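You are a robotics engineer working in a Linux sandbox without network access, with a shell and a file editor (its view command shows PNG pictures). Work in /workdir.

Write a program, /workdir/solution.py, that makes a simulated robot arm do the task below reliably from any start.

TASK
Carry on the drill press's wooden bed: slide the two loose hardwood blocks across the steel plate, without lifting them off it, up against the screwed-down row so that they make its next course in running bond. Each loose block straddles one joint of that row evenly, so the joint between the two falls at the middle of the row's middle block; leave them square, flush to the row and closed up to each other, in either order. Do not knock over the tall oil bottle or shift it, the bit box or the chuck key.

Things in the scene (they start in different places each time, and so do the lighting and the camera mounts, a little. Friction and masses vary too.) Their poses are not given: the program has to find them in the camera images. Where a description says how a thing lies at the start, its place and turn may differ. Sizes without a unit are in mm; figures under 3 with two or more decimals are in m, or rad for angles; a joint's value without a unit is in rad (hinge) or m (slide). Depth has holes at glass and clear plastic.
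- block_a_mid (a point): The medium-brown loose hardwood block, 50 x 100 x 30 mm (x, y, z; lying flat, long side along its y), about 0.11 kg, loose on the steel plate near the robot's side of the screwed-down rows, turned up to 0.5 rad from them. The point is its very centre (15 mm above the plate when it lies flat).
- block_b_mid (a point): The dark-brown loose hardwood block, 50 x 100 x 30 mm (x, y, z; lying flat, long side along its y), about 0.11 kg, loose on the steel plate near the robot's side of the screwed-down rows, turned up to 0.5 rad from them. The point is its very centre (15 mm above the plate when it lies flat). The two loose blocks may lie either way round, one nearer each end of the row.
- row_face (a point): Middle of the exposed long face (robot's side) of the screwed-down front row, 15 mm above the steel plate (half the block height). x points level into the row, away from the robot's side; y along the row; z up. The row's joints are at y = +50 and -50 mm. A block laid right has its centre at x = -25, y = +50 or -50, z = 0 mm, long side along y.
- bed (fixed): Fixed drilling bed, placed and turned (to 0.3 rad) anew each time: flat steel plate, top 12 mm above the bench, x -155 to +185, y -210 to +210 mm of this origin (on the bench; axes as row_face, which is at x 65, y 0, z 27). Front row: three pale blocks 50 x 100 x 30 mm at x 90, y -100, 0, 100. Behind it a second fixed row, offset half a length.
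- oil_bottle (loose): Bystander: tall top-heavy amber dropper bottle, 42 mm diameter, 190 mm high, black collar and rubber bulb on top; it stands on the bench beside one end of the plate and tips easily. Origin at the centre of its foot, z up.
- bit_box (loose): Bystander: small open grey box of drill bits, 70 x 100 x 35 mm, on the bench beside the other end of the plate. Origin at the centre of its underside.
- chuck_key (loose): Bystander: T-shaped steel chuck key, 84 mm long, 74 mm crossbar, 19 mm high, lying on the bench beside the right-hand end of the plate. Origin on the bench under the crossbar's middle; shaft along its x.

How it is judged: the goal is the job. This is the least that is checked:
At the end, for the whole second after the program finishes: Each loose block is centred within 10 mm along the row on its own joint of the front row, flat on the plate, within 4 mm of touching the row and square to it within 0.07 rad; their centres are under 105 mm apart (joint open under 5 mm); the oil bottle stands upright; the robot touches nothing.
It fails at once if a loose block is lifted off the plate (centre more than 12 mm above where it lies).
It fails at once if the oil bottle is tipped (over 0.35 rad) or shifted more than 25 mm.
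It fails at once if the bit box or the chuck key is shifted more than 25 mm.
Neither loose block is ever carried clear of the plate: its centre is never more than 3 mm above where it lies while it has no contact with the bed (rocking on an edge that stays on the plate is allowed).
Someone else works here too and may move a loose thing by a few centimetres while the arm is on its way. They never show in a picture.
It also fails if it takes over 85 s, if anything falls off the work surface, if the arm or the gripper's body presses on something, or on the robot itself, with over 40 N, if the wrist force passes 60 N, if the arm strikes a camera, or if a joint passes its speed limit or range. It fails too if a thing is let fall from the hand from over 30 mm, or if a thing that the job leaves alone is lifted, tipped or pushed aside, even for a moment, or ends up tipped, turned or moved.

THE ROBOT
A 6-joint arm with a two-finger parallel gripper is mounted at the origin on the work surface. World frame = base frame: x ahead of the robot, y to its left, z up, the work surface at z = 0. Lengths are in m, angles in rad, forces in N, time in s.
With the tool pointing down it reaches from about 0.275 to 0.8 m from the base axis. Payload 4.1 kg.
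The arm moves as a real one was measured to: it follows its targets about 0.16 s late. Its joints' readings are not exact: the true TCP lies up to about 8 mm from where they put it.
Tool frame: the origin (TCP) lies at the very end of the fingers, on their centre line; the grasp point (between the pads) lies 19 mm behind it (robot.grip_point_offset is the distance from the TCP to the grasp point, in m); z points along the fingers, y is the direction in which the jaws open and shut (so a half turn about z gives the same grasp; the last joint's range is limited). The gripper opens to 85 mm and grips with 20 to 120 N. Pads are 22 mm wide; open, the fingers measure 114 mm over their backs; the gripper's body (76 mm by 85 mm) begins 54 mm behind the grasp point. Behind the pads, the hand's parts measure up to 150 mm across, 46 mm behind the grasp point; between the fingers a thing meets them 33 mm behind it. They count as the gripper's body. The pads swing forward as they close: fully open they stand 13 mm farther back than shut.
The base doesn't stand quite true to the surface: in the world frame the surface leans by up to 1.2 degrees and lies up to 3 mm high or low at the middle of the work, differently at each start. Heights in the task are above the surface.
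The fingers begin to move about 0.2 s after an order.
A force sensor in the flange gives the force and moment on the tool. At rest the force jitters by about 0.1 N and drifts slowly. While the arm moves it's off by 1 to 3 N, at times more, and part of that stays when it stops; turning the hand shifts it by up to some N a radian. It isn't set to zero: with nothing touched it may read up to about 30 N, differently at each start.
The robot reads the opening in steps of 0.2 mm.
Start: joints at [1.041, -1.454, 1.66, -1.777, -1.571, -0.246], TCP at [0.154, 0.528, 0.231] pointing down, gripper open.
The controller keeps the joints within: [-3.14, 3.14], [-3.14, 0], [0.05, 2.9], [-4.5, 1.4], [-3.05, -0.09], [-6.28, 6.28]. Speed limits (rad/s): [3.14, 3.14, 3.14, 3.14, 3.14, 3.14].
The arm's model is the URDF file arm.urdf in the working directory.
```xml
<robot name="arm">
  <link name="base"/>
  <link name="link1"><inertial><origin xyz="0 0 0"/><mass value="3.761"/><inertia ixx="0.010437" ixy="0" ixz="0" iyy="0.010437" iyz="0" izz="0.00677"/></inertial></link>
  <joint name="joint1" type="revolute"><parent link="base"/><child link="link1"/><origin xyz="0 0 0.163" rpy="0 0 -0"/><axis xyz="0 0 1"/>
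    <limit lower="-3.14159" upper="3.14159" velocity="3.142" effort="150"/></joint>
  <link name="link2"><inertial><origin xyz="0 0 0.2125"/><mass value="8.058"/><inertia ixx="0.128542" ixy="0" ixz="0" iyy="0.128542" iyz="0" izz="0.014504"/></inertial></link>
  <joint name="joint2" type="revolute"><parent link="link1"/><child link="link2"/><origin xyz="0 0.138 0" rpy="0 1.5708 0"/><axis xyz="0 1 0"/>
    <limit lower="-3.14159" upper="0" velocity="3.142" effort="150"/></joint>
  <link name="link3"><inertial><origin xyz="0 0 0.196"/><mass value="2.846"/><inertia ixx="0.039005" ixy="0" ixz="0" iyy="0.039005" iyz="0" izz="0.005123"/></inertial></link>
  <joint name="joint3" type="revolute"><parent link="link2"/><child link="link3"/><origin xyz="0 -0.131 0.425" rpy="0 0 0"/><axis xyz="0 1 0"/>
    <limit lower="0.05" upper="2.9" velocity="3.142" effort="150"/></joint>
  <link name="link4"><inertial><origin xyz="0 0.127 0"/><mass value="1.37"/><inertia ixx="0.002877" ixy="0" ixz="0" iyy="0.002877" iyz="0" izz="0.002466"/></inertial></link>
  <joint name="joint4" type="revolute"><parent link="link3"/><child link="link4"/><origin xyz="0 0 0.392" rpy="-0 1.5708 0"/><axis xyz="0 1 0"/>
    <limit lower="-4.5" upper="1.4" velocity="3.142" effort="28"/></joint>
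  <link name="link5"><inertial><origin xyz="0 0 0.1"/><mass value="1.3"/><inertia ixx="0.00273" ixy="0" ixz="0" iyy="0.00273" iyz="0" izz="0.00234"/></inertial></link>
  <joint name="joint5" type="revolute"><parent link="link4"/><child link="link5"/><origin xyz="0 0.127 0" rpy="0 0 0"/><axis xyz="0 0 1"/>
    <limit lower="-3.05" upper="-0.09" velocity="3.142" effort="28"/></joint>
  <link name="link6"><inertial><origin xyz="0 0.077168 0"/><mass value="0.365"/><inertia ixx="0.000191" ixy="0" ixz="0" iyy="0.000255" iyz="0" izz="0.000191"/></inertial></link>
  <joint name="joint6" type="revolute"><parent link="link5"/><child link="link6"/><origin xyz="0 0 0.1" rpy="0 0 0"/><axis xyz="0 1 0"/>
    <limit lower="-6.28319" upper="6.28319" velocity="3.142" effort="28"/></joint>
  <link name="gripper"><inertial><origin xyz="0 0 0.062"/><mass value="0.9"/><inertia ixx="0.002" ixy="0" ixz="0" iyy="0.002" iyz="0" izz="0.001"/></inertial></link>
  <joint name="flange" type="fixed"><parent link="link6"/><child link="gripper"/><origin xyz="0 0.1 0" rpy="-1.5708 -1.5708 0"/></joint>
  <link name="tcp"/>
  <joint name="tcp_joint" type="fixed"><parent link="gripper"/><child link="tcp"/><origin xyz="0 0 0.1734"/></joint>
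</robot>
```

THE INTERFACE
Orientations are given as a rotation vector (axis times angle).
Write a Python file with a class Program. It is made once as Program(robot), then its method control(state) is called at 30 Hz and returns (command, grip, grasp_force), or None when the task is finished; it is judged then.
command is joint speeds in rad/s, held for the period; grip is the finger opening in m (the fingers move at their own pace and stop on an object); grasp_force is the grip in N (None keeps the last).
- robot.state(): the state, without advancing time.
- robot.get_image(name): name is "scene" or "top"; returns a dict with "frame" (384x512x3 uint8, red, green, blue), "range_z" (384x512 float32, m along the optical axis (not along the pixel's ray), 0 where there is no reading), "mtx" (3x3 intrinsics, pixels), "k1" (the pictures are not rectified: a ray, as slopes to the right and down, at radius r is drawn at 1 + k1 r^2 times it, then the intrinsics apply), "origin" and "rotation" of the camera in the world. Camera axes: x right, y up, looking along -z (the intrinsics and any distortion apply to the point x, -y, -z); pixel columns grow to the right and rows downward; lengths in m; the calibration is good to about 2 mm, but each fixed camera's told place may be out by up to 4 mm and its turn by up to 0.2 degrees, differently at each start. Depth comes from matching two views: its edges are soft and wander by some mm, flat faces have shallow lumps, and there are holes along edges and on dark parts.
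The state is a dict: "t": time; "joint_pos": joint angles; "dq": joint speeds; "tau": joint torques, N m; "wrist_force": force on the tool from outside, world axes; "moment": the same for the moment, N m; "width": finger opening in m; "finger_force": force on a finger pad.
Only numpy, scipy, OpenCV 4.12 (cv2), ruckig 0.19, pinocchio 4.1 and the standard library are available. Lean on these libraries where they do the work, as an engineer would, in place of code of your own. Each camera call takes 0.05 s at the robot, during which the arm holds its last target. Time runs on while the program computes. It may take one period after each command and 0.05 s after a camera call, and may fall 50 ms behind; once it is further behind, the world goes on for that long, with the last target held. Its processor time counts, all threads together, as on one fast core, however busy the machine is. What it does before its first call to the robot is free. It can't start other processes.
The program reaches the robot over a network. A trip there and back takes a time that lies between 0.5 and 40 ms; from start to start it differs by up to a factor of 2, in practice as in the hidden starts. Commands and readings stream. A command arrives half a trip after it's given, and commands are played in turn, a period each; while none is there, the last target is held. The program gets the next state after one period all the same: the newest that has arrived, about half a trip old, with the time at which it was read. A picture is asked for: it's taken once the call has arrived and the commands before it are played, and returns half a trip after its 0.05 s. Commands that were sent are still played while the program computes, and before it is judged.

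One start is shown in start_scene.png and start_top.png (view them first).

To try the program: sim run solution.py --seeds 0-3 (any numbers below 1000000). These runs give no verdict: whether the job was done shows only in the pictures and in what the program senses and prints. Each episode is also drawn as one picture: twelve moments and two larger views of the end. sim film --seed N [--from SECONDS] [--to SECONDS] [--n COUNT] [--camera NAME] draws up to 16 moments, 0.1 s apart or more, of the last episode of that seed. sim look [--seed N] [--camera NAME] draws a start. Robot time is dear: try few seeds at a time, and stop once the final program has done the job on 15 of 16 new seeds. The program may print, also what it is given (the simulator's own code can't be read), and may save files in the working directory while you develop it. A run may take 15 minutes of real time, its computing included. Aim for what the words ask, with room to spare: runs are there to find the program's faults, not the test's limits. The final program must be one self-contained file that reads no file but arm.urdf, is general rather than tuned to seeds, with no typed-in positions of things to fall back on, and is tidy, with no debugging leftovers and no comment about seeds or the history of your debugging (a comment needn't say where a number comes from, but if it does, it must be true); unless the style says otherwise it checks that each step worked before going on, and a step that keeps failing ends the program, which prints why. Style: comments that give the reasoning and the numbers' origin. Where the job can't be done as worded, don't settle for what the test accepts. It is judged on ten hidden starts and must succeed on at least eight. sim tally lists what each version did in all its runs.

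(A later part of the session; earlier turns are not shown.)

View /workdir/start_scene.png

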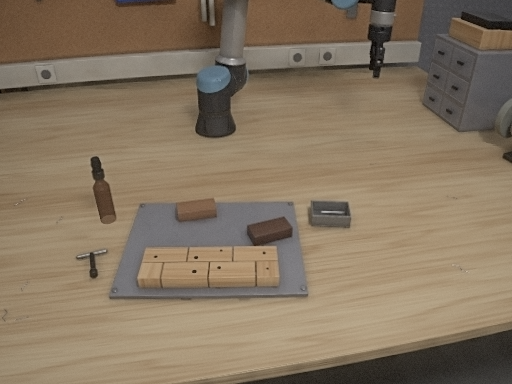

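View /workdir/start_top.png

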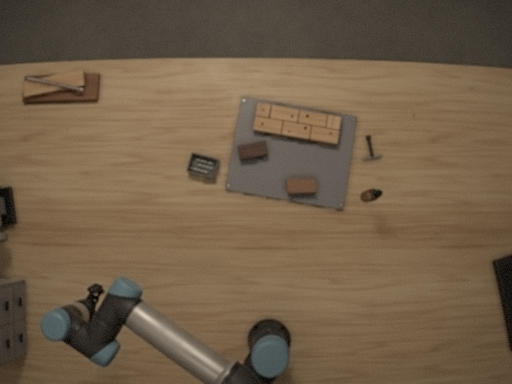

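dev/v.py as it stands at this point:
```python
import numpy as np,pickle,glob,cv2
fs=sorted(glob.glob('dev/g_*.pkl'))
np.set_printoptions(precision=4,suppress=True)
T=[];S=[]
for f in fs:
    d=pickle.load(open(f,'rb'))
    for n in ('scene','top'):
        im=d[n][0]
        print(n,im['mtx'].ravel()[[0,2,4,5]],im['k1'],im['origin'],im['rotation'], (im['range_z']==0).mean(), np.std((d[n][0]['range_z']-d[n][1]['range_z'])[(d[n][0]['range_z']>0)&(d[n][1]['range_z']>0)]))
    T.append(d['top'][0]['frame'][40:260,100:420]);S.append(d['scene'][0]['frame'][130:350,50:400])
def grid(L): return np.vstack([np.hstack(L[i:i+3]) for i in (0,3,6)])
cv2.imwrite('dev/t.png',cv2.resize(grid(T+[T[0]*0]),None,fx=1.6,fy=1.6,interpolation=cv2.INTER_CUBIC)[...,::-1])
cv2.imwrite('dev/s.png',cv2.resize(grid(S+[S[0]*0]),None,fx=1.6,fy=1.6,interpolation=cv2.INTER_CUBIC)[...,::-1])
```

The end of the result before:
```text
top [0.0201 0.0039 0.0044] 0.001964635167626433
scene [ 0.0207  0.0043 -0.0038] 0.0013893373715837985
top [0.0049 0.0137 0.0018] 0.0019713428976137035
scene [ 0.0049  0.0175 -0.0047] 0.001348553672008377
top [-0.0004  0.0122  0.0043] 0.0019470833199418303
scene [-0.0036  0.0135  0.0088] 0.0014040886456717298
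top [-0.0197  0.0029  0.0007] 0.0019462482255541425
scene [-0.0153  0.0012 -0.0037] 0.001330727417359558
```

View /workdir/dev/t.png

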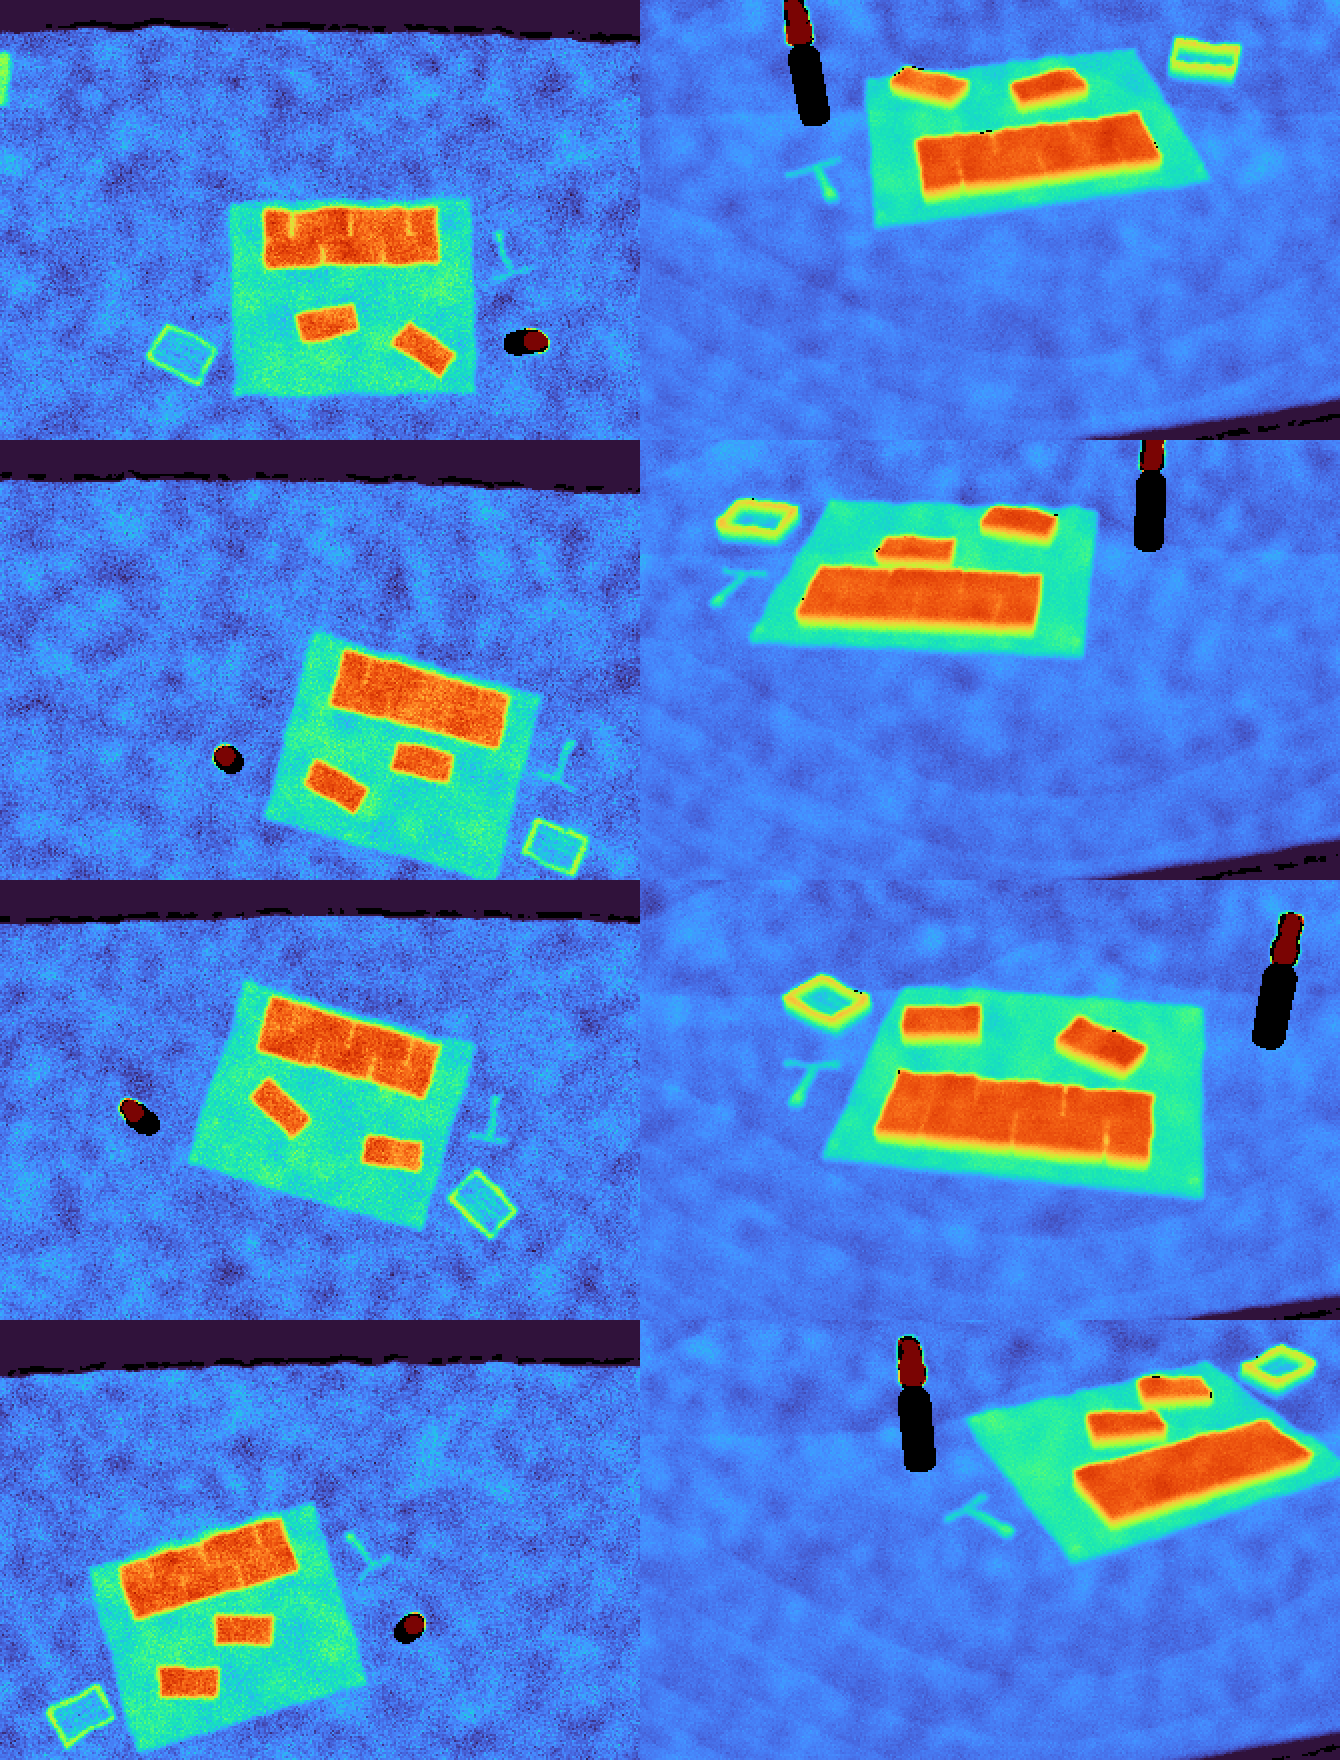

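```bash
cd /workdir; cat > dev/percept.py <<'E'
import cv2
import numpy as np
from scipy.spatial.transform import Rotation

PLATE_TOP = 0.012
BLOCK = np.array([0.050, 0.100])
BLOCK_TOP = 0.042
ROWS = np.array([0.100, 0.300])
ROWS_POSE = np.array([0.115, 0.0, 0.0])
PLATE = np.array([0.340, 0.420])
PLATE_POSE = np.array([0.015, 0.0, 0.0])
CELL = 0.003
BLUR=1.2

def turn(angle):
    c, s = np.cos(angle), np.sin(angle)
    return np.array([[c, -s], [s, c]])

def planar(pose):
    frame = np.eye(4)
    frame[:2, :2], frame[:2, 3] = turn(pose[2]), pose[:2]
    return frame

def apply(frame, points):
    return points @ frame[:3, :3].T + frame[:3, 3]

class Camera:
    def __init__(self, robot, name):
        self.robot, self.name = robot, name
        image = robot.get_image(name)
        self.mtx, self.k1 = image["mtx"], image["k1"]
        rows, cols = image["range_z"].shape
        pixels = np.mgrid[:rows, :cols][::-1].reshape(2, -1).T.astype(float)
        slopes = cv2.undistortPoints(pixels[:, None], self.mtx, np.array([self.k1, 0, 0, 0]))
        self.lens_rays = np.dstack([slopes.reshape(rows, cols, 2), np.ones((rows, cols))])
        self.told = np.eye(4)
        self.told[:3, :3] = Rotation.from_rotvec(image["rotation"]).as_matrix() * [1, -1, -1]
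        self.told[:3, 3] = image["origin"]
        self.place(self.told)

    def place(self, pose):
        self.pose = pose
        self.origin = pose[:3, 3]
        self.rays = (self.lens_rays @ pose[:3, :3].T).astype(np.float32)

    def shoot(self, count):
        depths = np.array([self.robot.get_image(self.name)["range_z"] for _ in range(count)])
        hits = (depths > 0).sum(0)
        self.depth = np.where(hits > 0, depths.sum(0) / np.maximum(hits, 1), np.nan).astype(np.float32)

    def points(self):
        return self.origin + self.rays * self.depth[..., None]

    def heights(self):
        return (self.origin[2] + self.rays[..., 2] * self.depth).astype(np.float32)

    def project(self, points):
        local = (points - self.origin) @ self.pose[:3, :3]
        slopes = local[..., :2] / local[..., 2:]
        slopes = slopes * (1 + self.k1 * (slopes ** 2).sum(-1, keepdims=True))
        return (slopes @ self.mtx[:2, :2].T + self.mtx[:2, 2]).astype(np.float32)

    def level(self):
        points = self.points()[::3, ::3].reshape(-1, 3)
        x, y, z = points.T
        points = points[(abs(z) < 0.04) & (x > 0.25) & (x < 0.85) & (abs(y) < 0.55)]
        design = np.c_[points[:, :2], np.ones(len(points))]
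        keep = np.ones(len(points), bool)
        for band in (0.012, 0.008, 0.006, 0.005, 0.005, 0.005):
            plane = np.linalg.lstsq(design[keep], points[keep, 2], rcond=None)[0]
            keep = abs(points[:, 2] - design @ plane) < band
        bench = np.eye(4)
        bench[:3, :3] = Rotation.align_vectors([-plane[0], -plane[1], 1], [0, 0, 1])[0].as_matrix()
        bench[2, 3] = plane[2]
        self.place(np.linalg.inv(bench) @ self.pose)

    def top_map(self, grid):
        pixels = self.project(np.dstack([grid, np.full(grid.shape[:2], BLOCK_TOP)]))
        height = cv2.remap(self.heights(), pixels, None, cv2.INTER_NEAREST, borderValue=np.nan)
        return (abs(height - BLOCK_TOP) < 0.009).astype(np.float32) - (height <= BLOCK_TOP - 0.009)

def make_grid(xs, ys):
    return np.dstack(np.meshgrid(np.arange(*xs, CELL), np.arange(*ys, CELL), indexing="ij"))

def inside(points, pose, size):
    return (abs((points - pose[:2]) @ turn(pose[2])) < size / 2).all(-1)

def match_rectangle(evidence, grid, size, angles):
    reach = CELL * np.ceil(np.hypot(*size) / 2 / CELL + 3)
    patch = make_grid((-reach, reach + CELL / 2), (-reach, reach + CELL / 2))
    best = (-np.inf, None)
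    for angle in angles:
        pose = np.array([0, 0, angle])
        kernel = 1.5 * inside(patch, pose, size) - 0.5 * inside(patch, pose, size + 0.016)
        score = cv2.filter2D(evidence, -1, kernel, borderType=cv2.BORDER_CONSTANT)
        cell = np.unravel_index(score.argmax(), score.shape)
        if score[cell] > best[0]:
            best = (score[cell], np.r_[grid[cell], angle])
    return best[1]

def box_depth(origin, rays, pose, size, top):
    """Depth at which each ray enters an upright box (slab method); inf where it misses."""
    start = (origin[:2] - pose[:2]) @ turn(pose[2])
    c, s = np.float32(np.cos(pose[2])), np.float32(np.sin(pose[2]))
    near, far = np.float32(top - origin[2]) / rays[2], np.float32(-origin[2]) / rays[2]
    for along, at, half in zip((c * rays[0] + s * rays[1], c * rays[1] - s * rays[0]), start, size / 2):
        a, b = np.float32(-half - at) / along, np.float32(half - at) / along
        near, far = np.maximum(near, np.minimum(a, b)), np.minimum(far, np.maximum(a, b))
    return np.where(near < far, near, np.inf)

class Patch:
    def __init__(self, camera, pose, size, others):
        corners = pose[:2] + (np.array([[1, 1], [1, -1], [-1, -1], [-1, 1]]) * (size / 2 + 0.015)) @ turn(pose[2]).T
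        pixels = camera.project(np.array([[*c, z] for c in corners for z in (PLATE_TOP, BLOCK_TOP)]))
        u, v, w, h = cv2.boundingRect(pixels)
        window = np.s_[max(v, 0):v + h, max(u, 0):u + w]
        self.origin, self.size = camera.origin, size
        rays = camera.rays[window]
        self.rays = np.moveaxis(cv2.resize(rays, None, fx=2, fy=2), -1, 0).copy()
        self.behind = np.float32(-self.origin[2]) / self.rays[2]
        for box in others:
            self.behind = np.minimum(self.behind, box_depth(self.origin, self.rays, *box))
        self.depth, self.slope = camera.depth[window], -rays[..., 2]
        clear = camera.heights()[window] < BLOCK_TOP + 0.015
        self.valid = cv2.erode(clear.astype(np.uint8), np.ones((5, 5))) > 0

    def residual(self, pose):
        model = np.minimum(self.behind, box_depth(self.origin, self.rays, pose, self.size, BLOCK_TOP))
        model = cv2.GaussianBlur(cv2.resize(model, self.depth.shape[::-1], interpolation=cv2.INTER_AREA), (0, 0), BLUR)
        return ((model - self.depth) * self.slope)[self.valid]

def refine(cameras, pose, size, others):
    patches = [Patch(camera, pose, size, others) for camera in cameras]
    def residual(p):
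        return np.concatenate([patch.residual(p) for patch in patches])
    steps = np.diag([0.0015, 0.0015, 0.003 / size[1]])
    for _ in range(6):
        error = residual(pose)
        slope = np.array([(residual(pose + s) - residual(pose - s)) / 2 for s in steps])
        weighted = slope / (1 + (error / 0.008) ** 2)
        change = np.linalg.solve(weighted @ slope.T + 1e-5 * np.eye(3), -weighted @ error)
        pose = pose + steps @ change
        if abs(change).max() < 0.1:
            break
    refine.rms=error.std()
    return pose

FIXED = [(PLATE_POSE, PLATE, PLATE_TOP), (ROWS_POSE, ROWS, BLOCK_TOP)]
def find_bed(camera):
    camera.level()
    grid = make_grid((0.3, 0.9), (-0.5, 0.5))
    rows = match_rectangle(camera.top_map(grid), grid, ROWS, np.arange(-0.6, 0.61, 0.05))
    camera.place(planar(ROWS_POSE) @ np.linalg.inv(planar(rows)) @ camera.pose)
    rows = refine([camera], ROWS_POSE, ROWS, FIXED[:1]+[(b,BLOCK,BLOCK_TOP) for b in rough_blocks([camera])])
    camera.place(planar(ROWS_POSE) @ np.linalg.inv(planar(rows)) @ camera.pose)
    return camera.told @ np.linalg.inv(camera.pose)

GRID = make_grid((-0.19, 0.08), (-0.24, 0.24))
def rough_blocks(cameras):
    evidence = np.clip(sum(c.top_map(GRID) for c in cameras), -1, 1)
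    evidence[inside(GRID, ROWS_POSE, ROWS)] = -1
    blocks = []
    for _ in range(2):
        blocks.append(match_rectangle(evidence, GRID, BLOCK, np.arange(-1, 1.01, 0.1)))
        evidence[inside(GRID, blocks[-1], BLOCK)] = -1
    return sorted(blocks, key=lambda b: b[1])
def find_blocks(cameras):
    blocks=rough_blocks(cameras)
    for i in (0,1):
        blocks[i]=refine(cameras,blocks[i],BLOCK,FIXED+[(blocks[1-i],BLOCK,BLOCK_TOP)])
    return blocks
E
cat > dev/tp.py <<'E'
import sys,glob,pickle,time; sys.path.insert(0,'dev')
from percept import *; import percept
np.set_printoptions(precision=1,suppress=True,linewidth=200)
class R:
    def __init__(s,d): s.d=d;s.k=0
    def get_image(s,n): s.k+=1; return s.d[n][s.k%3]
tiles=[]
for f in sorted(glob.glob('dev/g_*.pkl')):
    d=pickle.load(open(f,'rb'));r=R(d);cams=[Camera(r,n) for n in('top','scene')]
    for c in cams:
        c.shoot(3);t=time.time();B=find_bed(c);rms=refine.rms;t1=time.time();bl=find_blocks([c]);t2=time.time()
        print(c.name.ljust(6),B[:3,3]*1e3,np.degrees(Rotation.from_matrix(B[:3,:3]).as_rotvec()),*[b*[1e3,1e3,57.3] for b in bl],'rms %.2f %.2f t %.2f %.2f'%(rms*1e3,refine.rms*1e3,t1-t,t2-t1))
        g=np.dstack(np.meshgrid(np.arange(.19,-.17,-.001),np.arange(.22,-.22,-.001),indexing='ij'))
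        px=c.project(np.dstack([g,np.full(g.shape[:2],.042)]))
        im=cv2.remap(np.mean([i['frame'] for i in d[c.name]],0).astype('u1'),px,None,cv2.INTER_CUBIC)[...,::-1].copy()
        for p,s in [(ROWS_POSE,ROWS)]+[(b,BLOCK) for b in bl]:
            for q in p[:2]+(np.array([[1,1],[1,-1],[-1,-1],[-1,1]])*s/2)@turn(p[2]).T:
                cv2.circle(im,(int(round((.22-q[1])*1e3)),int(round((.19-q[0])*1e3))),1,(0,255,0),-1)
        tiles.append(im)
    P=cams[1].points().reshape(-1,3);m=(P[:,2]>.14)&(P[:,2]<.2)&(abs(P[:,0])<.25)&(abs(P[:,1])<.45)
    P2=cams[0].points().reshape(-1,3);m2=(P2[:,2]>.14)&(P2[:,2]<.2)&(abs(P2[:,0])<.25)&(abs(P2[:,1])<.45)
    print('   bottle',m.sum(),np.median(P[m],0)*1e3,m2.sum(),np.median(P2[m2],0)*1e3)
cv2.imwrite('dev/t.png',np.vstack([np.hstack(tiles[i:i+4]) for i in range(0,16,4)]))
E
OMP_NUM_THREADS=1 python3 dev/tp.py
```

View /workdir/dev/t.png

```text
top    [500.5 -12.2   3.3] [ 0.2 -1.1  2.7] [ -80.  -118.5  -36.1] [-32.7  44.1  10.1] rms 3.79 2.92 t 0.27 0.09
scene  [498.5 -10.6  -4.9] [ 0.2 -1.2  2.7] [ -75.  -120.3  -39.5] [-31.5  44.3  12.4] rms 2.28 2.71 t 0.27 0.09
   bottle 150 [ -64.1 -283.8  160.3] 78 [ -75.  -276.5  168.2]
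top    [ 490.2 -125.9   -0.3] [  0.8  -0.2 -14. ] [ 10.3 -30.    1.5] [-68.  103.  -15.1] rms 3.02 2.63 t 0.25 0.08
scene  [ 480.6 -123.1   -7.1] [  1.   -0.2 -14. ] [ 13.2 -29.4  -2.2] [-69.3 103.  -13.6] rms 2.12 2.63 t 0.24 0.08
   bottle 134 [-62.6 287.2 161.1] 69 [-74.3 283.9 171.6]
top    [643.6   2.1   4.3] [  0.7   0.1 -16.9] [ -38.9 -122.5    8.2] [-19.1  80.6 -27.8] rms 3.16 3.05 t 0.25 0.09
scene  [639.    0.    8.4] [  0.7   0.3 -16.8] [ -42.8 -126.2    9.9] [-23.2  81.1 -26.5] rms 2.29 2.18 t 0.26 0.09
   bottle 169 [-96.8 296.3 162.2] 71 [-109.   288.9  161.5]
top    [505.9 192.1   2.2] [ 0.3  1.1 16.1] [ -5.4 -28.9 -18.4] [-63.6  87.4 -18.3] rms 3.32 2.93 t 0.25 0.08
scene  [509.3 187.4  -2.9] [ 0.2  0.9 14.7] [ -8.8 -31.2 -18.8] [-63.5  80.7 -21.6] rms 2.47 2.69 t 0.24 0.09
   bottle 164 [ -74.2 -303.8  160.3] 74 [ -93.9 -289.4  166.7]
top    [534.5   9.6  -2.8] [ 1.   0.1 -7.7] [-29.2 -47.4   7.7] [-27.1 143.6 -13.2] rms 3.19 2.95 t 0.24 0.09
scene  [534.4   5.8  -0.3] [ 0.9  0.2 -7.3] [-30.3 -47.4   8. ] [-25.5 145.4 -14.8] rms 2.33 2.27 t 0.25 0.10
   bottle 144 [ -74.4 -280.4  159.5] 68 [ -84.5 -280.8  161.8]
top    [571.3 -65.6   2.1] [ -0.3   0.8 -13.8] [ -49.6 -133.9  -37.7] [-94.2 145.  -16.3] rms 3.05 3.09 t 0.26 0.09
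scene  [574.5 -63.9   5.9] [ -0.2   0.7 -14.5] [ -50.4 -135.   -33.5] [-102.6  144.2  -18.2] rms 2.00 1.67 t 0.26 0.09
   bottle 155 [-56.8 301.8 159.6] 54 [-64.2 299.9 162.6]
top    [505.3 -43.2   6.3] [-0.   0.8 -3.7] [ -68.5 -105.2   41.7] [-86.7  84.7   3.5] rms 3.23 3.03 t 0.22 0.08
scene  [507.4 -39.2   3.2] [ 0.2  0.7 -4.5] [ -63.5 -108.    42.8] [-86.8  81.5   6.9] rms 2.02 2.28 t 0.23 0.09
   bottle 111 [-48.7 296.2 162.2] 72 [-55.1 294.8 167.6]
top    [625.8  63.8   5.6] [ 0.9 -0.6 -8.6] [-27.7 -49.4   3.6] [-35.5 139.2 -16.1] rms 3.32 2.65 t 0.23 0.08
scene  [624.7  68.2   3.7] [ 1.  -0.3 -9.5] [-27.1 -53.1   4.9] [-39.2 137.3 -17.4] rms 2.10 2.25 t 0.24 0.09
   bottle 180 [-77.2 288.9 160.9] 67 [-86.7 284.5 161.5]
```

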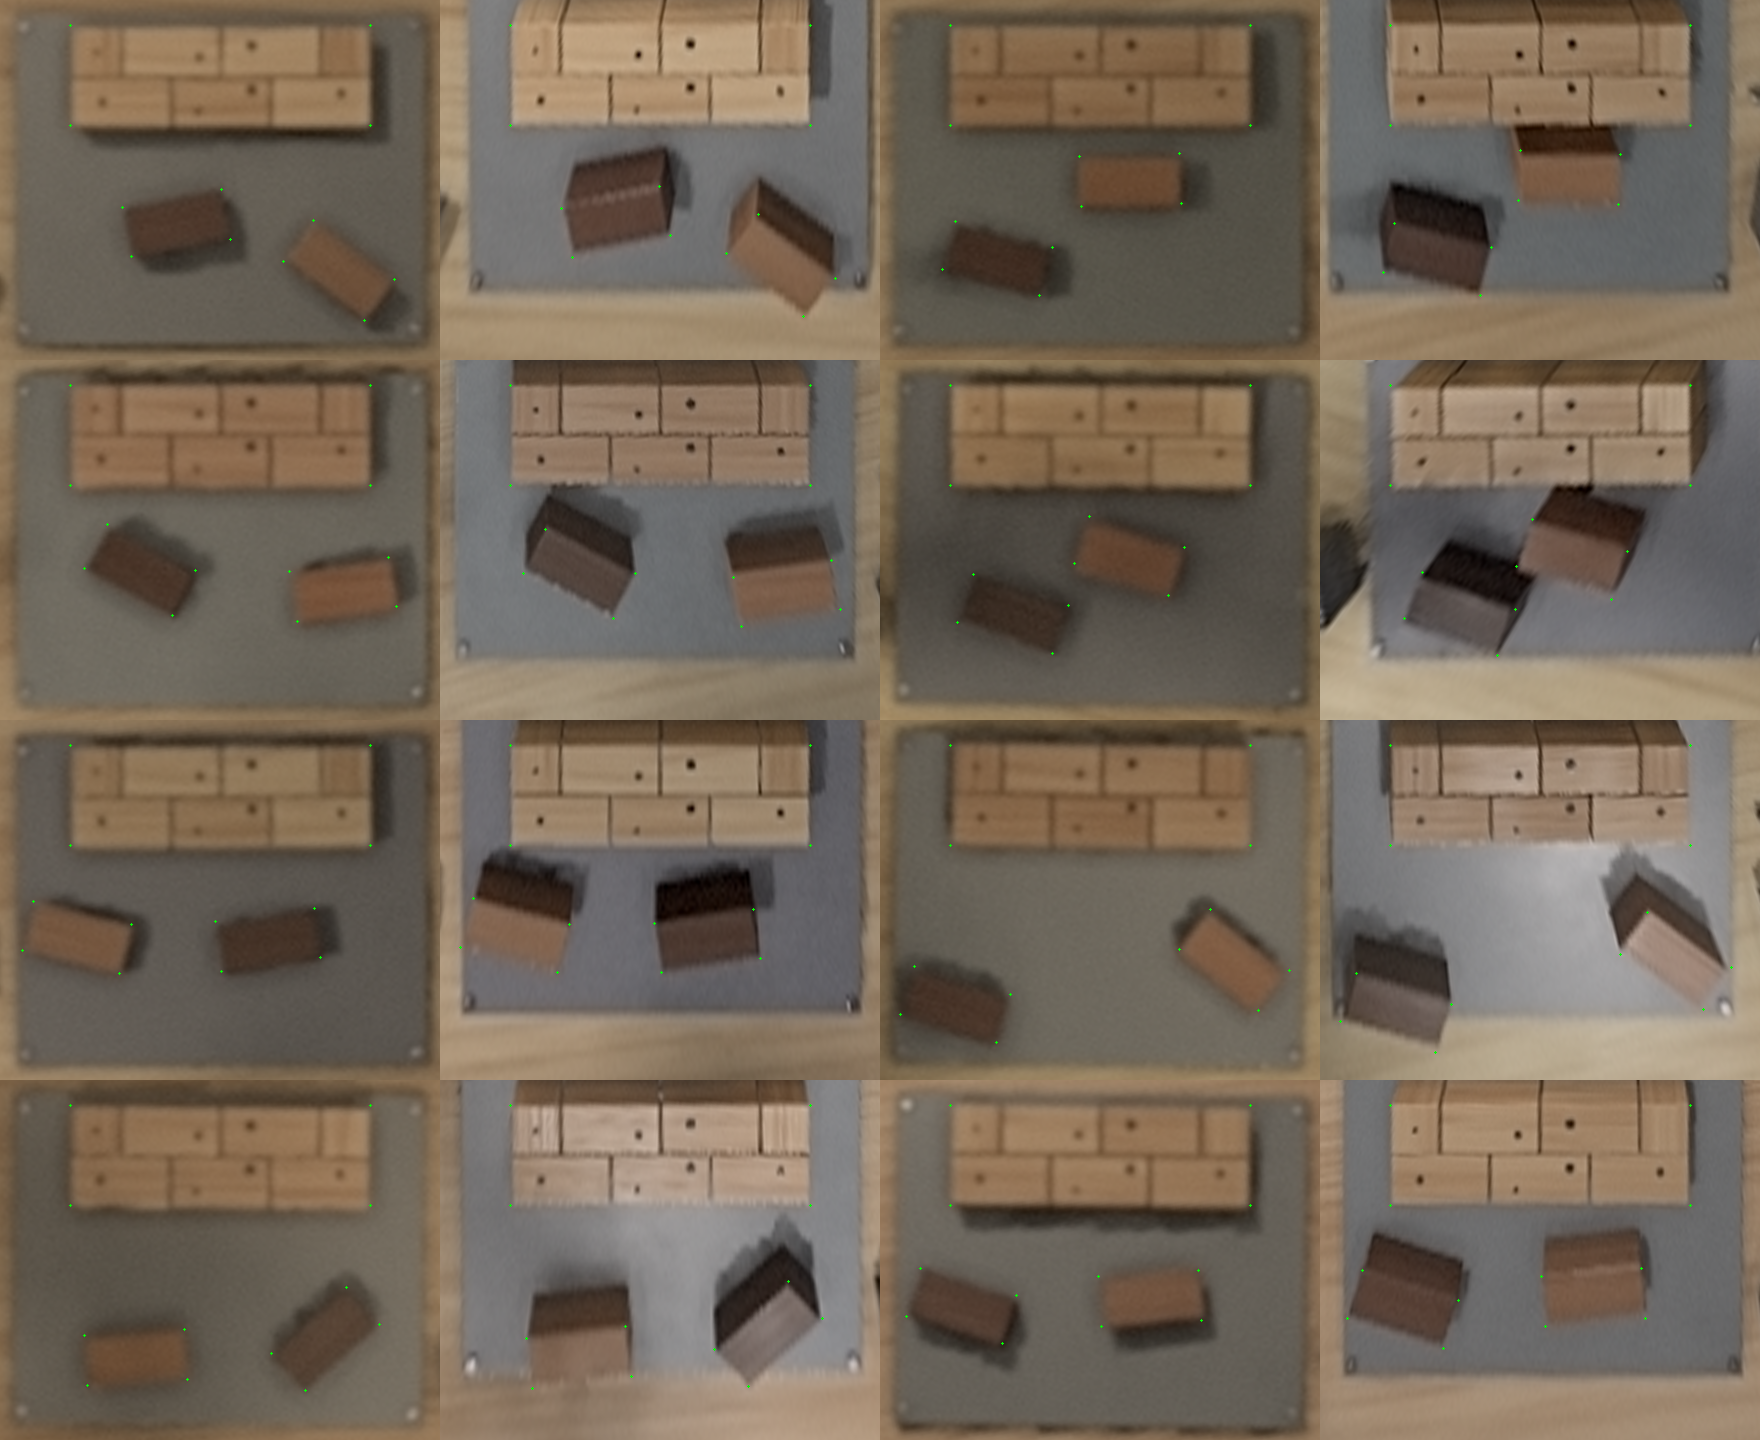

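```bash
cd /workdir; python3 - <<'E'
s=open('dev/percept.py').read()
a=s.index('def box_depth'); b=s.index('FIXED = ')
new='''def cast(origin, rays, pose, size, top):
    """Where each ray enters an upright box (slab method): depth (inf: a miss) and face 0..2."""
    start = (origin[:2] - pose[:2]) @ turn(pose[2])
    c, s = np.float32(np.cos(pose[2])), np.float32(np.sin(pose[2]))
    near, far = np.float32(top - origin[2]) / rays[2], np.float32(-origin[2]) / rays[2]
    face = np.zeros(near.shape, np.uint8)
    for axis, along in enumerate((c * rays[0] + s * rays[1], c * rays[1] - s * rays[0])):
        a, b = (np.float32(side * size[axis] / 2 - start[axis]) / along for side in (-1, 1))
        entry = np.minimum(a, b)
        face[entry > near] = axis + 1
        near, far = np.maximum(near, entry), np.minimum(far, np.maximum(a, b))
    return np.where(near < far, near, np.inf), face

class Patch:
    def __init__(self, camera, pose, size, others):
        corners = pose[:2] + (np.array([[1, 1], [1, -1], [-1, -1], [-1, 1]]) * (size / 2 + 0.018)) @ turn(pose[2]).T
        pixels = camera.project(np.array([[*c, z] for c in corners for z in (PLATE_TOP, BLOCK_TOP)]))
        u, v, w, h = cv2.boundingRect(pixels)
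        window = np.s_[max(v, 0):v + h, max(u, 0):u + w]
        self.origin, self.size, self.blur = camera.origin, size, BLUR[camera.name]
        self.rays = np.moveaxis(cv2.resize(camera.rays[window], None, fx=2, fy=2), -1, 0).copy()
        self.depth = np.float32(-self.origin[2]) / self.rays[2]
        self.faces = np.full(self.depth.shape, 3, np.uint8)
        for index, box in enumerate(others):
            depth, face = cast(self.origin, self.rays, *box)
            self.faces = np.where(depth < self.depth, face + 4 + 3 * index, self.faces)
            self.depth = np.minimum(depth, self.depth)
        clear = camera.heights()[window] < BLOCK_TOP + 0.015
        self.valid = cv2.erode(clear.astype(np.uint8), np.ones((5, 5))) > 0
        colour = camera.colour[window][self.valid]
        self.seen = colour[:, 0] - camera.grey * colour[:, 1:].sum(1)

    def face_map(self, pose):
        depth, face = cast(self.origin, self.rays, pose, self.size, BLOCK_TOP)
        return np.where(depth < self.depth, face, self.faces)

    def image(self, fine):
        coarse = cv2.resize(fine.astype(np.float32), self.valid.shape[::-1], interpolation=cv2.INTER_AREA)
        return cv2.GaussianBlur(coarse, (0, 0), self.blur)[self.valid]

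    def linearise(self, pose, steps):
        faces = self.face_map(pose)
        present = np.flatnonzero(np.bincount(faces.ravel()))
        cover = np.array([self.image(faces == f) for f in present])
        tints = np.zeros(16, np.float32)
        tints[present] = np.linalg.solve(cover @ cover.T + 0.1 * np.eye(len(present)), cover @ self.seen)
        slope = [self.image(tints[self.face_map(pose + s)] - tints[self.face_map(pose - s)]) / 2 for s in steps]
        return tints[present] @ cover - self.seen, np.array(slope)

def refine(cameras, pose, size, others):
    patches = [Patch(camera, pose, size, others) for camera in cameras]
    steps = np.diag([0.001, 0.001, 0.002 / size[1]])
    for it in range(8):
        error, slope = (np.hstack(part) for part in zip(*(p.linearise(pose, steps) for p in patches)))
        weighted = slope / (1 + (error / 15) ** 2)
        change = np.linalg.solve(weighted @ slope.T + 10 * np.eye(3), -weighted @ error)
        pose = pose + steps @ change
        if abs(change).max() < 0.1:
            break
    refine.rms=error.std()/1e3; refine.it=it; refine.info=np.diag(weighted@slope.T)
    return pose

'''
s=s[:a]+new+s[b:]
s=s.replace('BLUR=1.2','BLUR={"top":1.0,"scene":1.0}')
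s=s.replace('''        depths = np.array([self.robot.get_image(self.name)["range_z"] for _ in range(count)])
''','''        images = [self.robot.get_image(self.name) for _ in range(count)]
        self.colour = np.mean([i["frame"] for i in images], 0, dtype=np.float32)
        depths = np.array([i["range_z"] for i in images])
''')
s=s.replace('''    rows = refine([camera]''','''    points = camera.points()
    plate = camera.colour[inside(points[..., :2], PLATE_POSE, PLATE - 0.03) & (abs(points[..., 2] - PLATE_TOP) < 0.004)]
    camera.grey = np.median(plate[:, 0] / plate[:, 1:].sum(1))
    rows = refine([camera]''')
s=s.replace("np.arange(-1, 1.01, 0.1)","np.arange(-1.5, 1.6, 0.1)")
open('dev/percept.py','w').write(s)
E
sed -i "s/t2-t1))/t2-t1),refine.it,refine.info)/; s/c.shoot(3)/c.shoot(2)/" dev/tp.py
OMP_NUM_THREADS=1 python3 dev/tp.py | grep -v bottle
```

View /workdir/dev/t.png

```text
top    [499.  -13.5   3.4] [ 0.2 -1.2  2.8] [ -79.5 -119.2  -37.4] [-31.5  44.2  10.9] rms 3.46 1.49 t 0.29 0.12 3 [514.9 268.1 150.7]
scene  [498.8 -11.6  -4.9] [ 0.2 -1.2  3. ] [ -80.8 -119.1  -39. ] [-30.7  45.1  11.7] rms 3.60 2.94 t 0.30 0.12 7 [426.4 437.9 180.2]
top    [ 490.1 -126.2   -0. ] [  0.8  -0.2 -14. ] [  8.8 -29.7  -0.5] [-70.  103.  -14.9] rms 2.92 1.31 t 0.28 0.12 5 [429.4 244.1 135.7]
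scene  [ 480.7 -122.4   -7. ] [  1.   -0.1 -14.1] [ 11.4 -29.6  -0.5] [-71.8 102.4 -14.3] rms 3.28 2.47 t 0.30 0.13 7 [201.3 280.5  56.9]
top    [644.8   0.6   4.4] [  0.7   0.1 -16.7] [ -42.  -123.8    7.6] [-23.   79.8 -28.1] rms 2.83 1.72 t 0.30 0.13 7 [486.3 329.3 177.4]
scene  [640.7  -1.    8.4] [  0.7   0.3 -16.7] [ -42.9 -123.3    6.3] [-21.2  81.4 -29.6] rms 3.00 2.00 t 0.30 0.13 7 [278.5 353.2 116.2]
top    [507.4 192.5   2.4] [ 0.3  1.1 15.7] [ -9.4 -28.6 -16.6] [-65.8  86.1 -19. ] rms 3.29 1.02 t 0.28 0.12 3 [205.6 131.9  70.3]
scene  [509.3 184.3  -2.8] [ 0.2  0.9 15.6] [ -6.8 -29.1 -14.4] [-67.2  82.5 -17.8] rms 3.09 2.11 t 0.33 0.13 7 [29.7 33.2 11.4]
top    [535.    8.2  -2.8] [ 1.   0.1 -7.6] [-32.3 -47.6   8.5] [-27.2 144.4 -14.2] rms 3.13 2.97 t 0.31 0.13 6 [1084.2  584.8  373.1]
scene  [534.    5.7  -0.3] [ 0.9  0.2 -7.2] [-29.5 -47.5  10. ] [-24.4 145.  -15.7] rms 3.46 3.03 t 0.33 0.14 7 [473.1 881.1 199.1]
top    [573.  -65.2   2.1] [ -0.4   0.8 -14.6] [ -50.2 -133.   -37.9] [-100.1  144.2  -15.7] rms 3.00 2.13 t 0.32 0.14 6 [408.1 215.9 114.1]
scene  [575.5 -64.1   5.8] [ -0.2   0.7 -14.3] [ -50.5 -134.5  -39.3] [-98.8 144.9 -18.4] rms 3.21 1.82 t 0.34 0.16 7 [ 92.6 168.3  33.8]
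top    [505.8 -42.3   6.5] [-0.   0.8 -4.2] [ -67.7 -106.8   42.8] [-88.2  82.    5.9] rms 3.27 2.33 t 0.35 0.14 4 [1092.6  589.3  404.7]
scene  [507.5 -40.2   3.2] [ 0.2  0.7 -4.2] [ -70.2 -106.3   47.4] [-86.4  81.7   7.3] rms 3.51 2.38 t 0.36 0.15 7 [217.3 506.2 141.2]
top    [626.6  64.3   5.6] [ 0.9 -0.6 -9.3] [-27.2 -53.7   6.6] [-39.8 136.9 -18.2] rms 2.96 2.01 t 0.34 0.14 6 [460.4 248.3 149.8]
scene  [625.   68.2   3.7] [ 1.  -0.3 -9.5] [-25.8 -53.7   6.9] [-38.4 138.  -19. ] rms 3.68 2.69 t 0.37 0.17 7 [532.8 729.8 197.3]
/workdir/dev/percept.py:173: RuntimeWarning: divide by zero encountered in divide
  camera.grey = np.median(plate[:, 0] / plate[:, 1:].sum(1))
```

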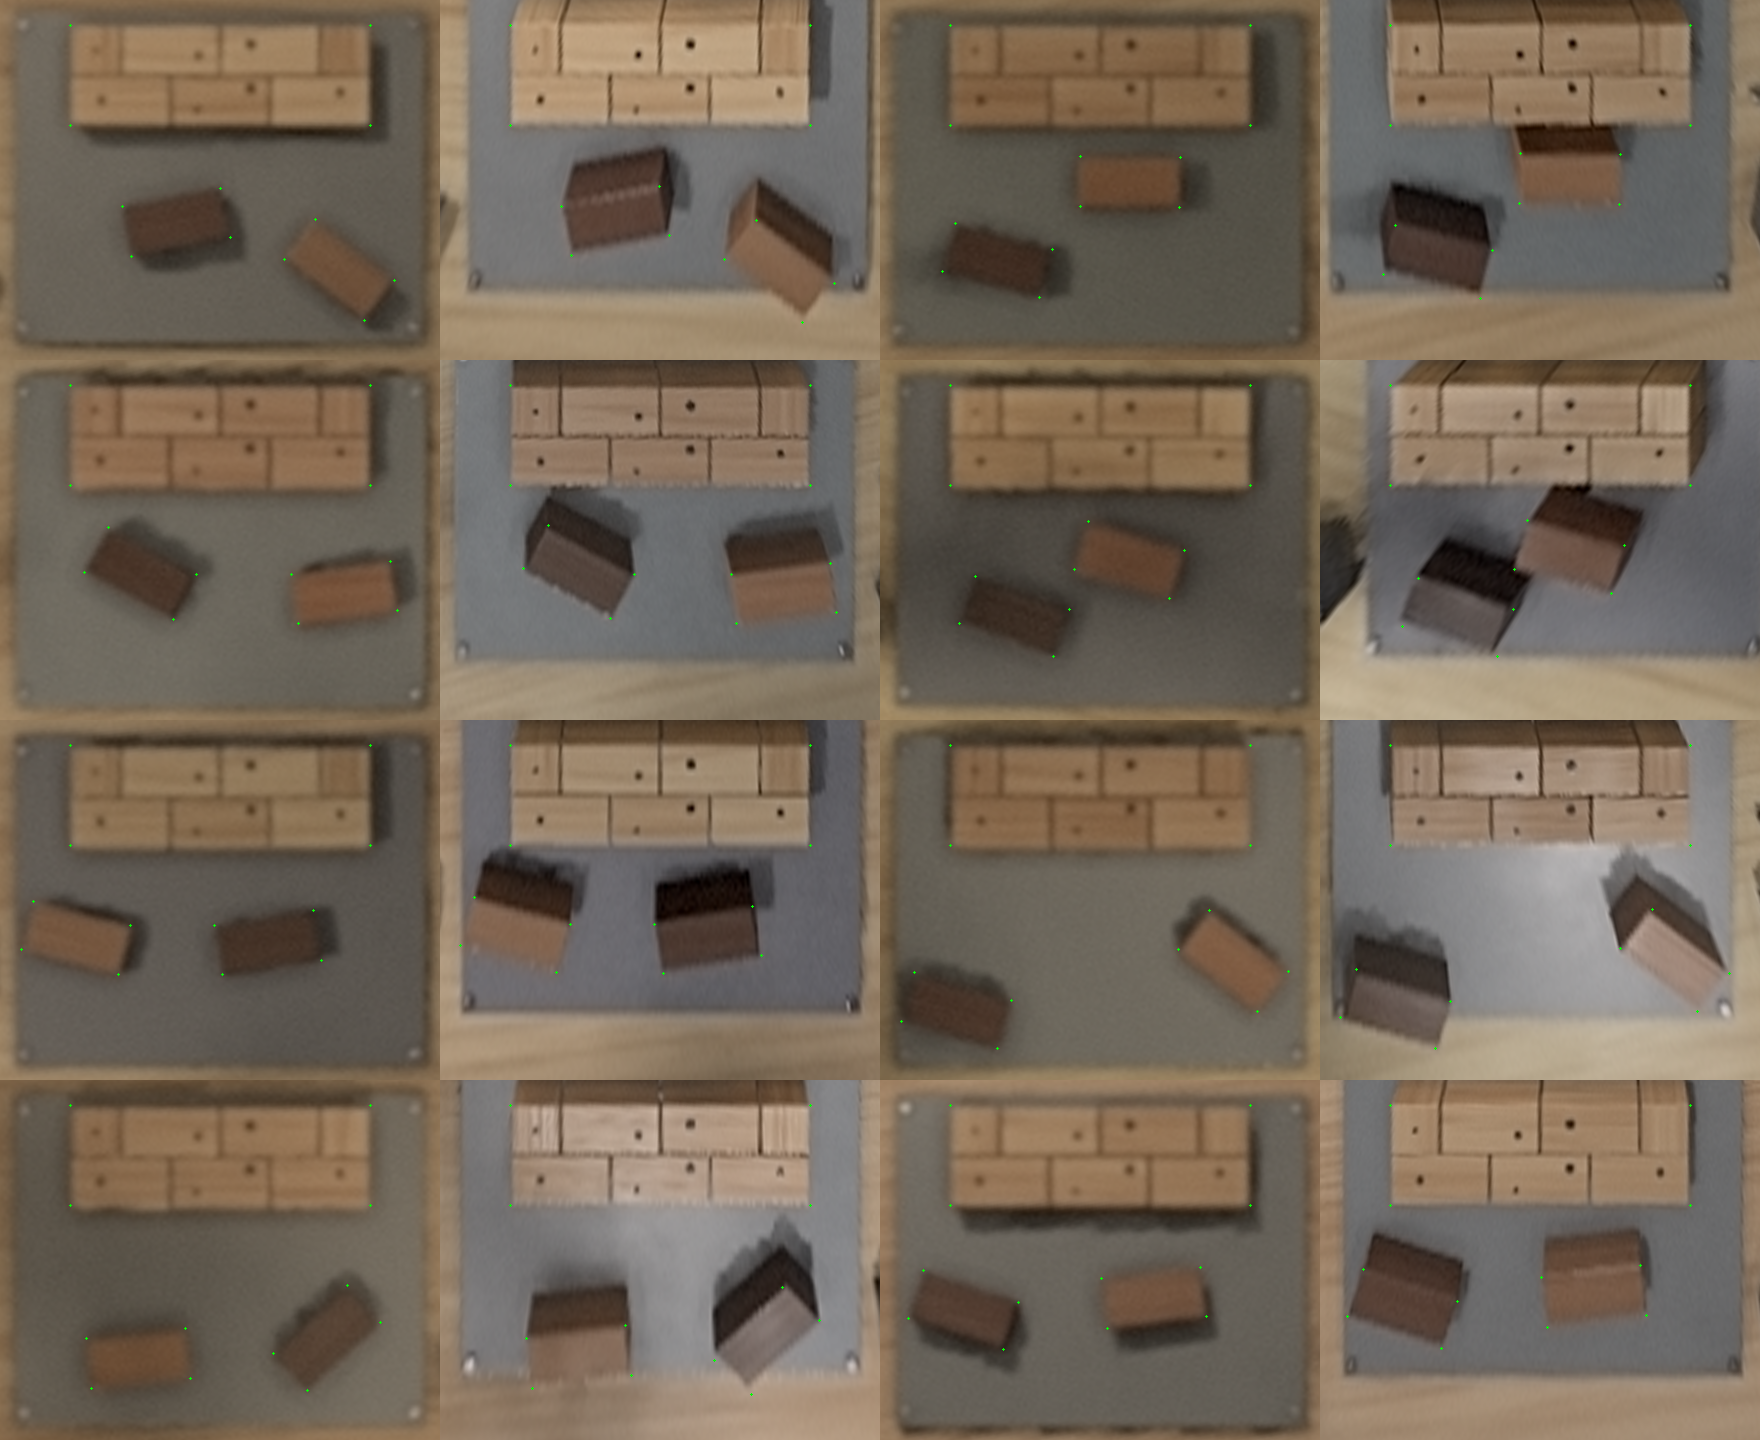

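```bash
cd /workdir; python3 - <<'E'
s=open('dev/percept.py').read()
s=s.replace('''        tints[present] = np.linalg.solve(cover @ cover.T + 0.1 * np.eye(len(present)), cover @ self.seen)
''','''        unmix = np.linalg.solve(cover @ cover.T + 0.1 * np.eye(len(present)), cover)
        tints[present] = unmix @ self.seen
''')
s=s.replace("np.array(slope)\n","np.array(slope) - slope @ unmix.T @ cover\n")
s=s.replace("np.median(plate[:, 0] / plate[:, 1:].sum(1))","plate[:, 0].sum() / plate[:, 1:].sum()")
open('dev/percept.py','w').write(s)
E
cat > dev/tb.py <<'E'
import sys,glob,pickle,time; sys.path.insert(0,'dev')
from percept import *; import percept
np.set_printoptions(precision=2,suppress=True,linewidth=200)
class R:
    def __init__(s,d): s.d=d;s.k=0
    def get_image(s,n): s.k+=1; return s.d[n][s.k%3]
for b in (.6,.9,1.2,1.5):
  BLUR.update(top=b,scene=b);rm=[];df=[];its=[]
  for f in sorted(glob.glob('dev/g_*.pkl')):
    d=pickle.load(open(f,'rb'));r=R(d);cams=[Camera(r,n) for n in('top','scene')];o=[];x=[]
    for c in cams:
        c.shoot(2);B=find_bed(c);x.append(refine.rms);o.append(find_blocks([c]));x.append(refine.rms);its.append(refine.it)
    rm.append(x);df+=list((np.array(o[0])-o[1])*[1e3,1e3,57.3])
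  print(b,np.mean(rm,0)*1e3,np.mean(df,0),np.std(df,0),np.abs(df).max(0),its)
E
OMP_NUM_THREADS=1 python3 dev/tb.py
```

```text
0.6 [3.93 2.51 4.06 3.13] [-0.96  0.11 -0.33] [1.84 1.43 2.58] [5.29 4.53 5.66] [1, 7, 6, 7, 6, 7, 7, 7, 7, 7, 4, 7, 7, 7, 3, 7]
0.9 [3.34 2.06 3.51 2.58] [-0.47  0.01  0.14] [1.94 1.28 1.85] [3.42 4.03 4.57] [1, 7, 5, 7, 7, 7, 3, 7, 6, 7, 3, 7, 5, 7, 2, 7]
1.2 [2.79 1.67 3.13 2.19] [-0.51  0.26 -0.1 ] [1.87 1.24 1.62] [3.42 3.96 3.34] [5, 7, 4, 7, 7, 5, 7, 7, 7, 7, 3, 4, 2, 7, 2, 7]
1.5 [2.3  1.32 2.84 1.87] [-0.56  0.31 -0.16] [1.55 1.24 1.4 ] [3.34 3.54 2.39] [2, 6, 3, 7, 7, 5, 3, 7, 2, 7, 3, 7, 5, 7, 3, 7]
```

```bash
cd /workdir; sed -i 's/(.6,.9,1.2,1.5)/(1.8,2.1,2.4,2.8)/' dev/tb.py; sed -i 's/BLUR.update/percept.BLUR.update/' dev/tb.py; OMP_NUM_THREADS=1 python3 dev/tb.py
python3 - <<'E'
import pickle,glob,numpy as np,cv2
o=[]
for f in sorted(glob.glob('dev/g_*.pkl'))[3:6]:
    d=pickle.load(open(f,'rb'));r=[]
    for n,sl in(('top',np.s_[80:240,130:380]),('scene',np.s_[150:310,130:380])):
        c=np.mean([i['frame'] for i in d[n]],0)[sl];r.append(np.clip(60+3*(c[...,0]-c[...,1:].mean(-1)),0,255).astype('u1'))
    o.append(np.hstack(r))
cv2.imwrite('dev/t.png',cv2.resize(np.vstack(o),None,fx=3,fy=3,interpolation=0))
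E
```

View /workdir/dev/t.png

```text
1.8 [1.9  1.07 2.65 1.71] [-0.83  0.17 -0.06] [1.84 1.38 1.2 ] [5.13 3.33 2.09] [2, 7, 2, 6, 7, 3, 4, 7, 2, 7, 3, 7, 4, 7, 3, 6]
2.1 [1.65 0.96 2.56 1.64] [-0.85  0.11 -0.05] [1.67 1.51 1.03] [3.36 3.85 2.94] [1, 4, 3, 7, 7, 5, 4, 7, 2, 5, 2, 7, 3, 7, 2, 5]
2.4 [1.56 1.03 2.57 1.8 ] [-0.92  0.14 -0.09] [2.1  1.75 1.17] [5.32 4.7  3.51] [2, 7, 2, 4, 7, 5, 4, 7, 2, 7, 7, 7, 4, 7, 2, 3]
2.8 [1.69 1.21 2.73 2.12] [-1.33  0.19  0.1 ] [2.56 2.42 1.25] [7.25 7.09 2.59] [2, 5, 3, 7, 7, 7, 5, 7, 2, 7, 2, 6, 4, 7, 2, 5]
/workdir/dev/percept.py:110: RuntimeWarning: divide by zero encountered in divide
  a, b = (np.float32(side * size[axis] / 2 - start[axis]) / along for side in (-1, 1))
```

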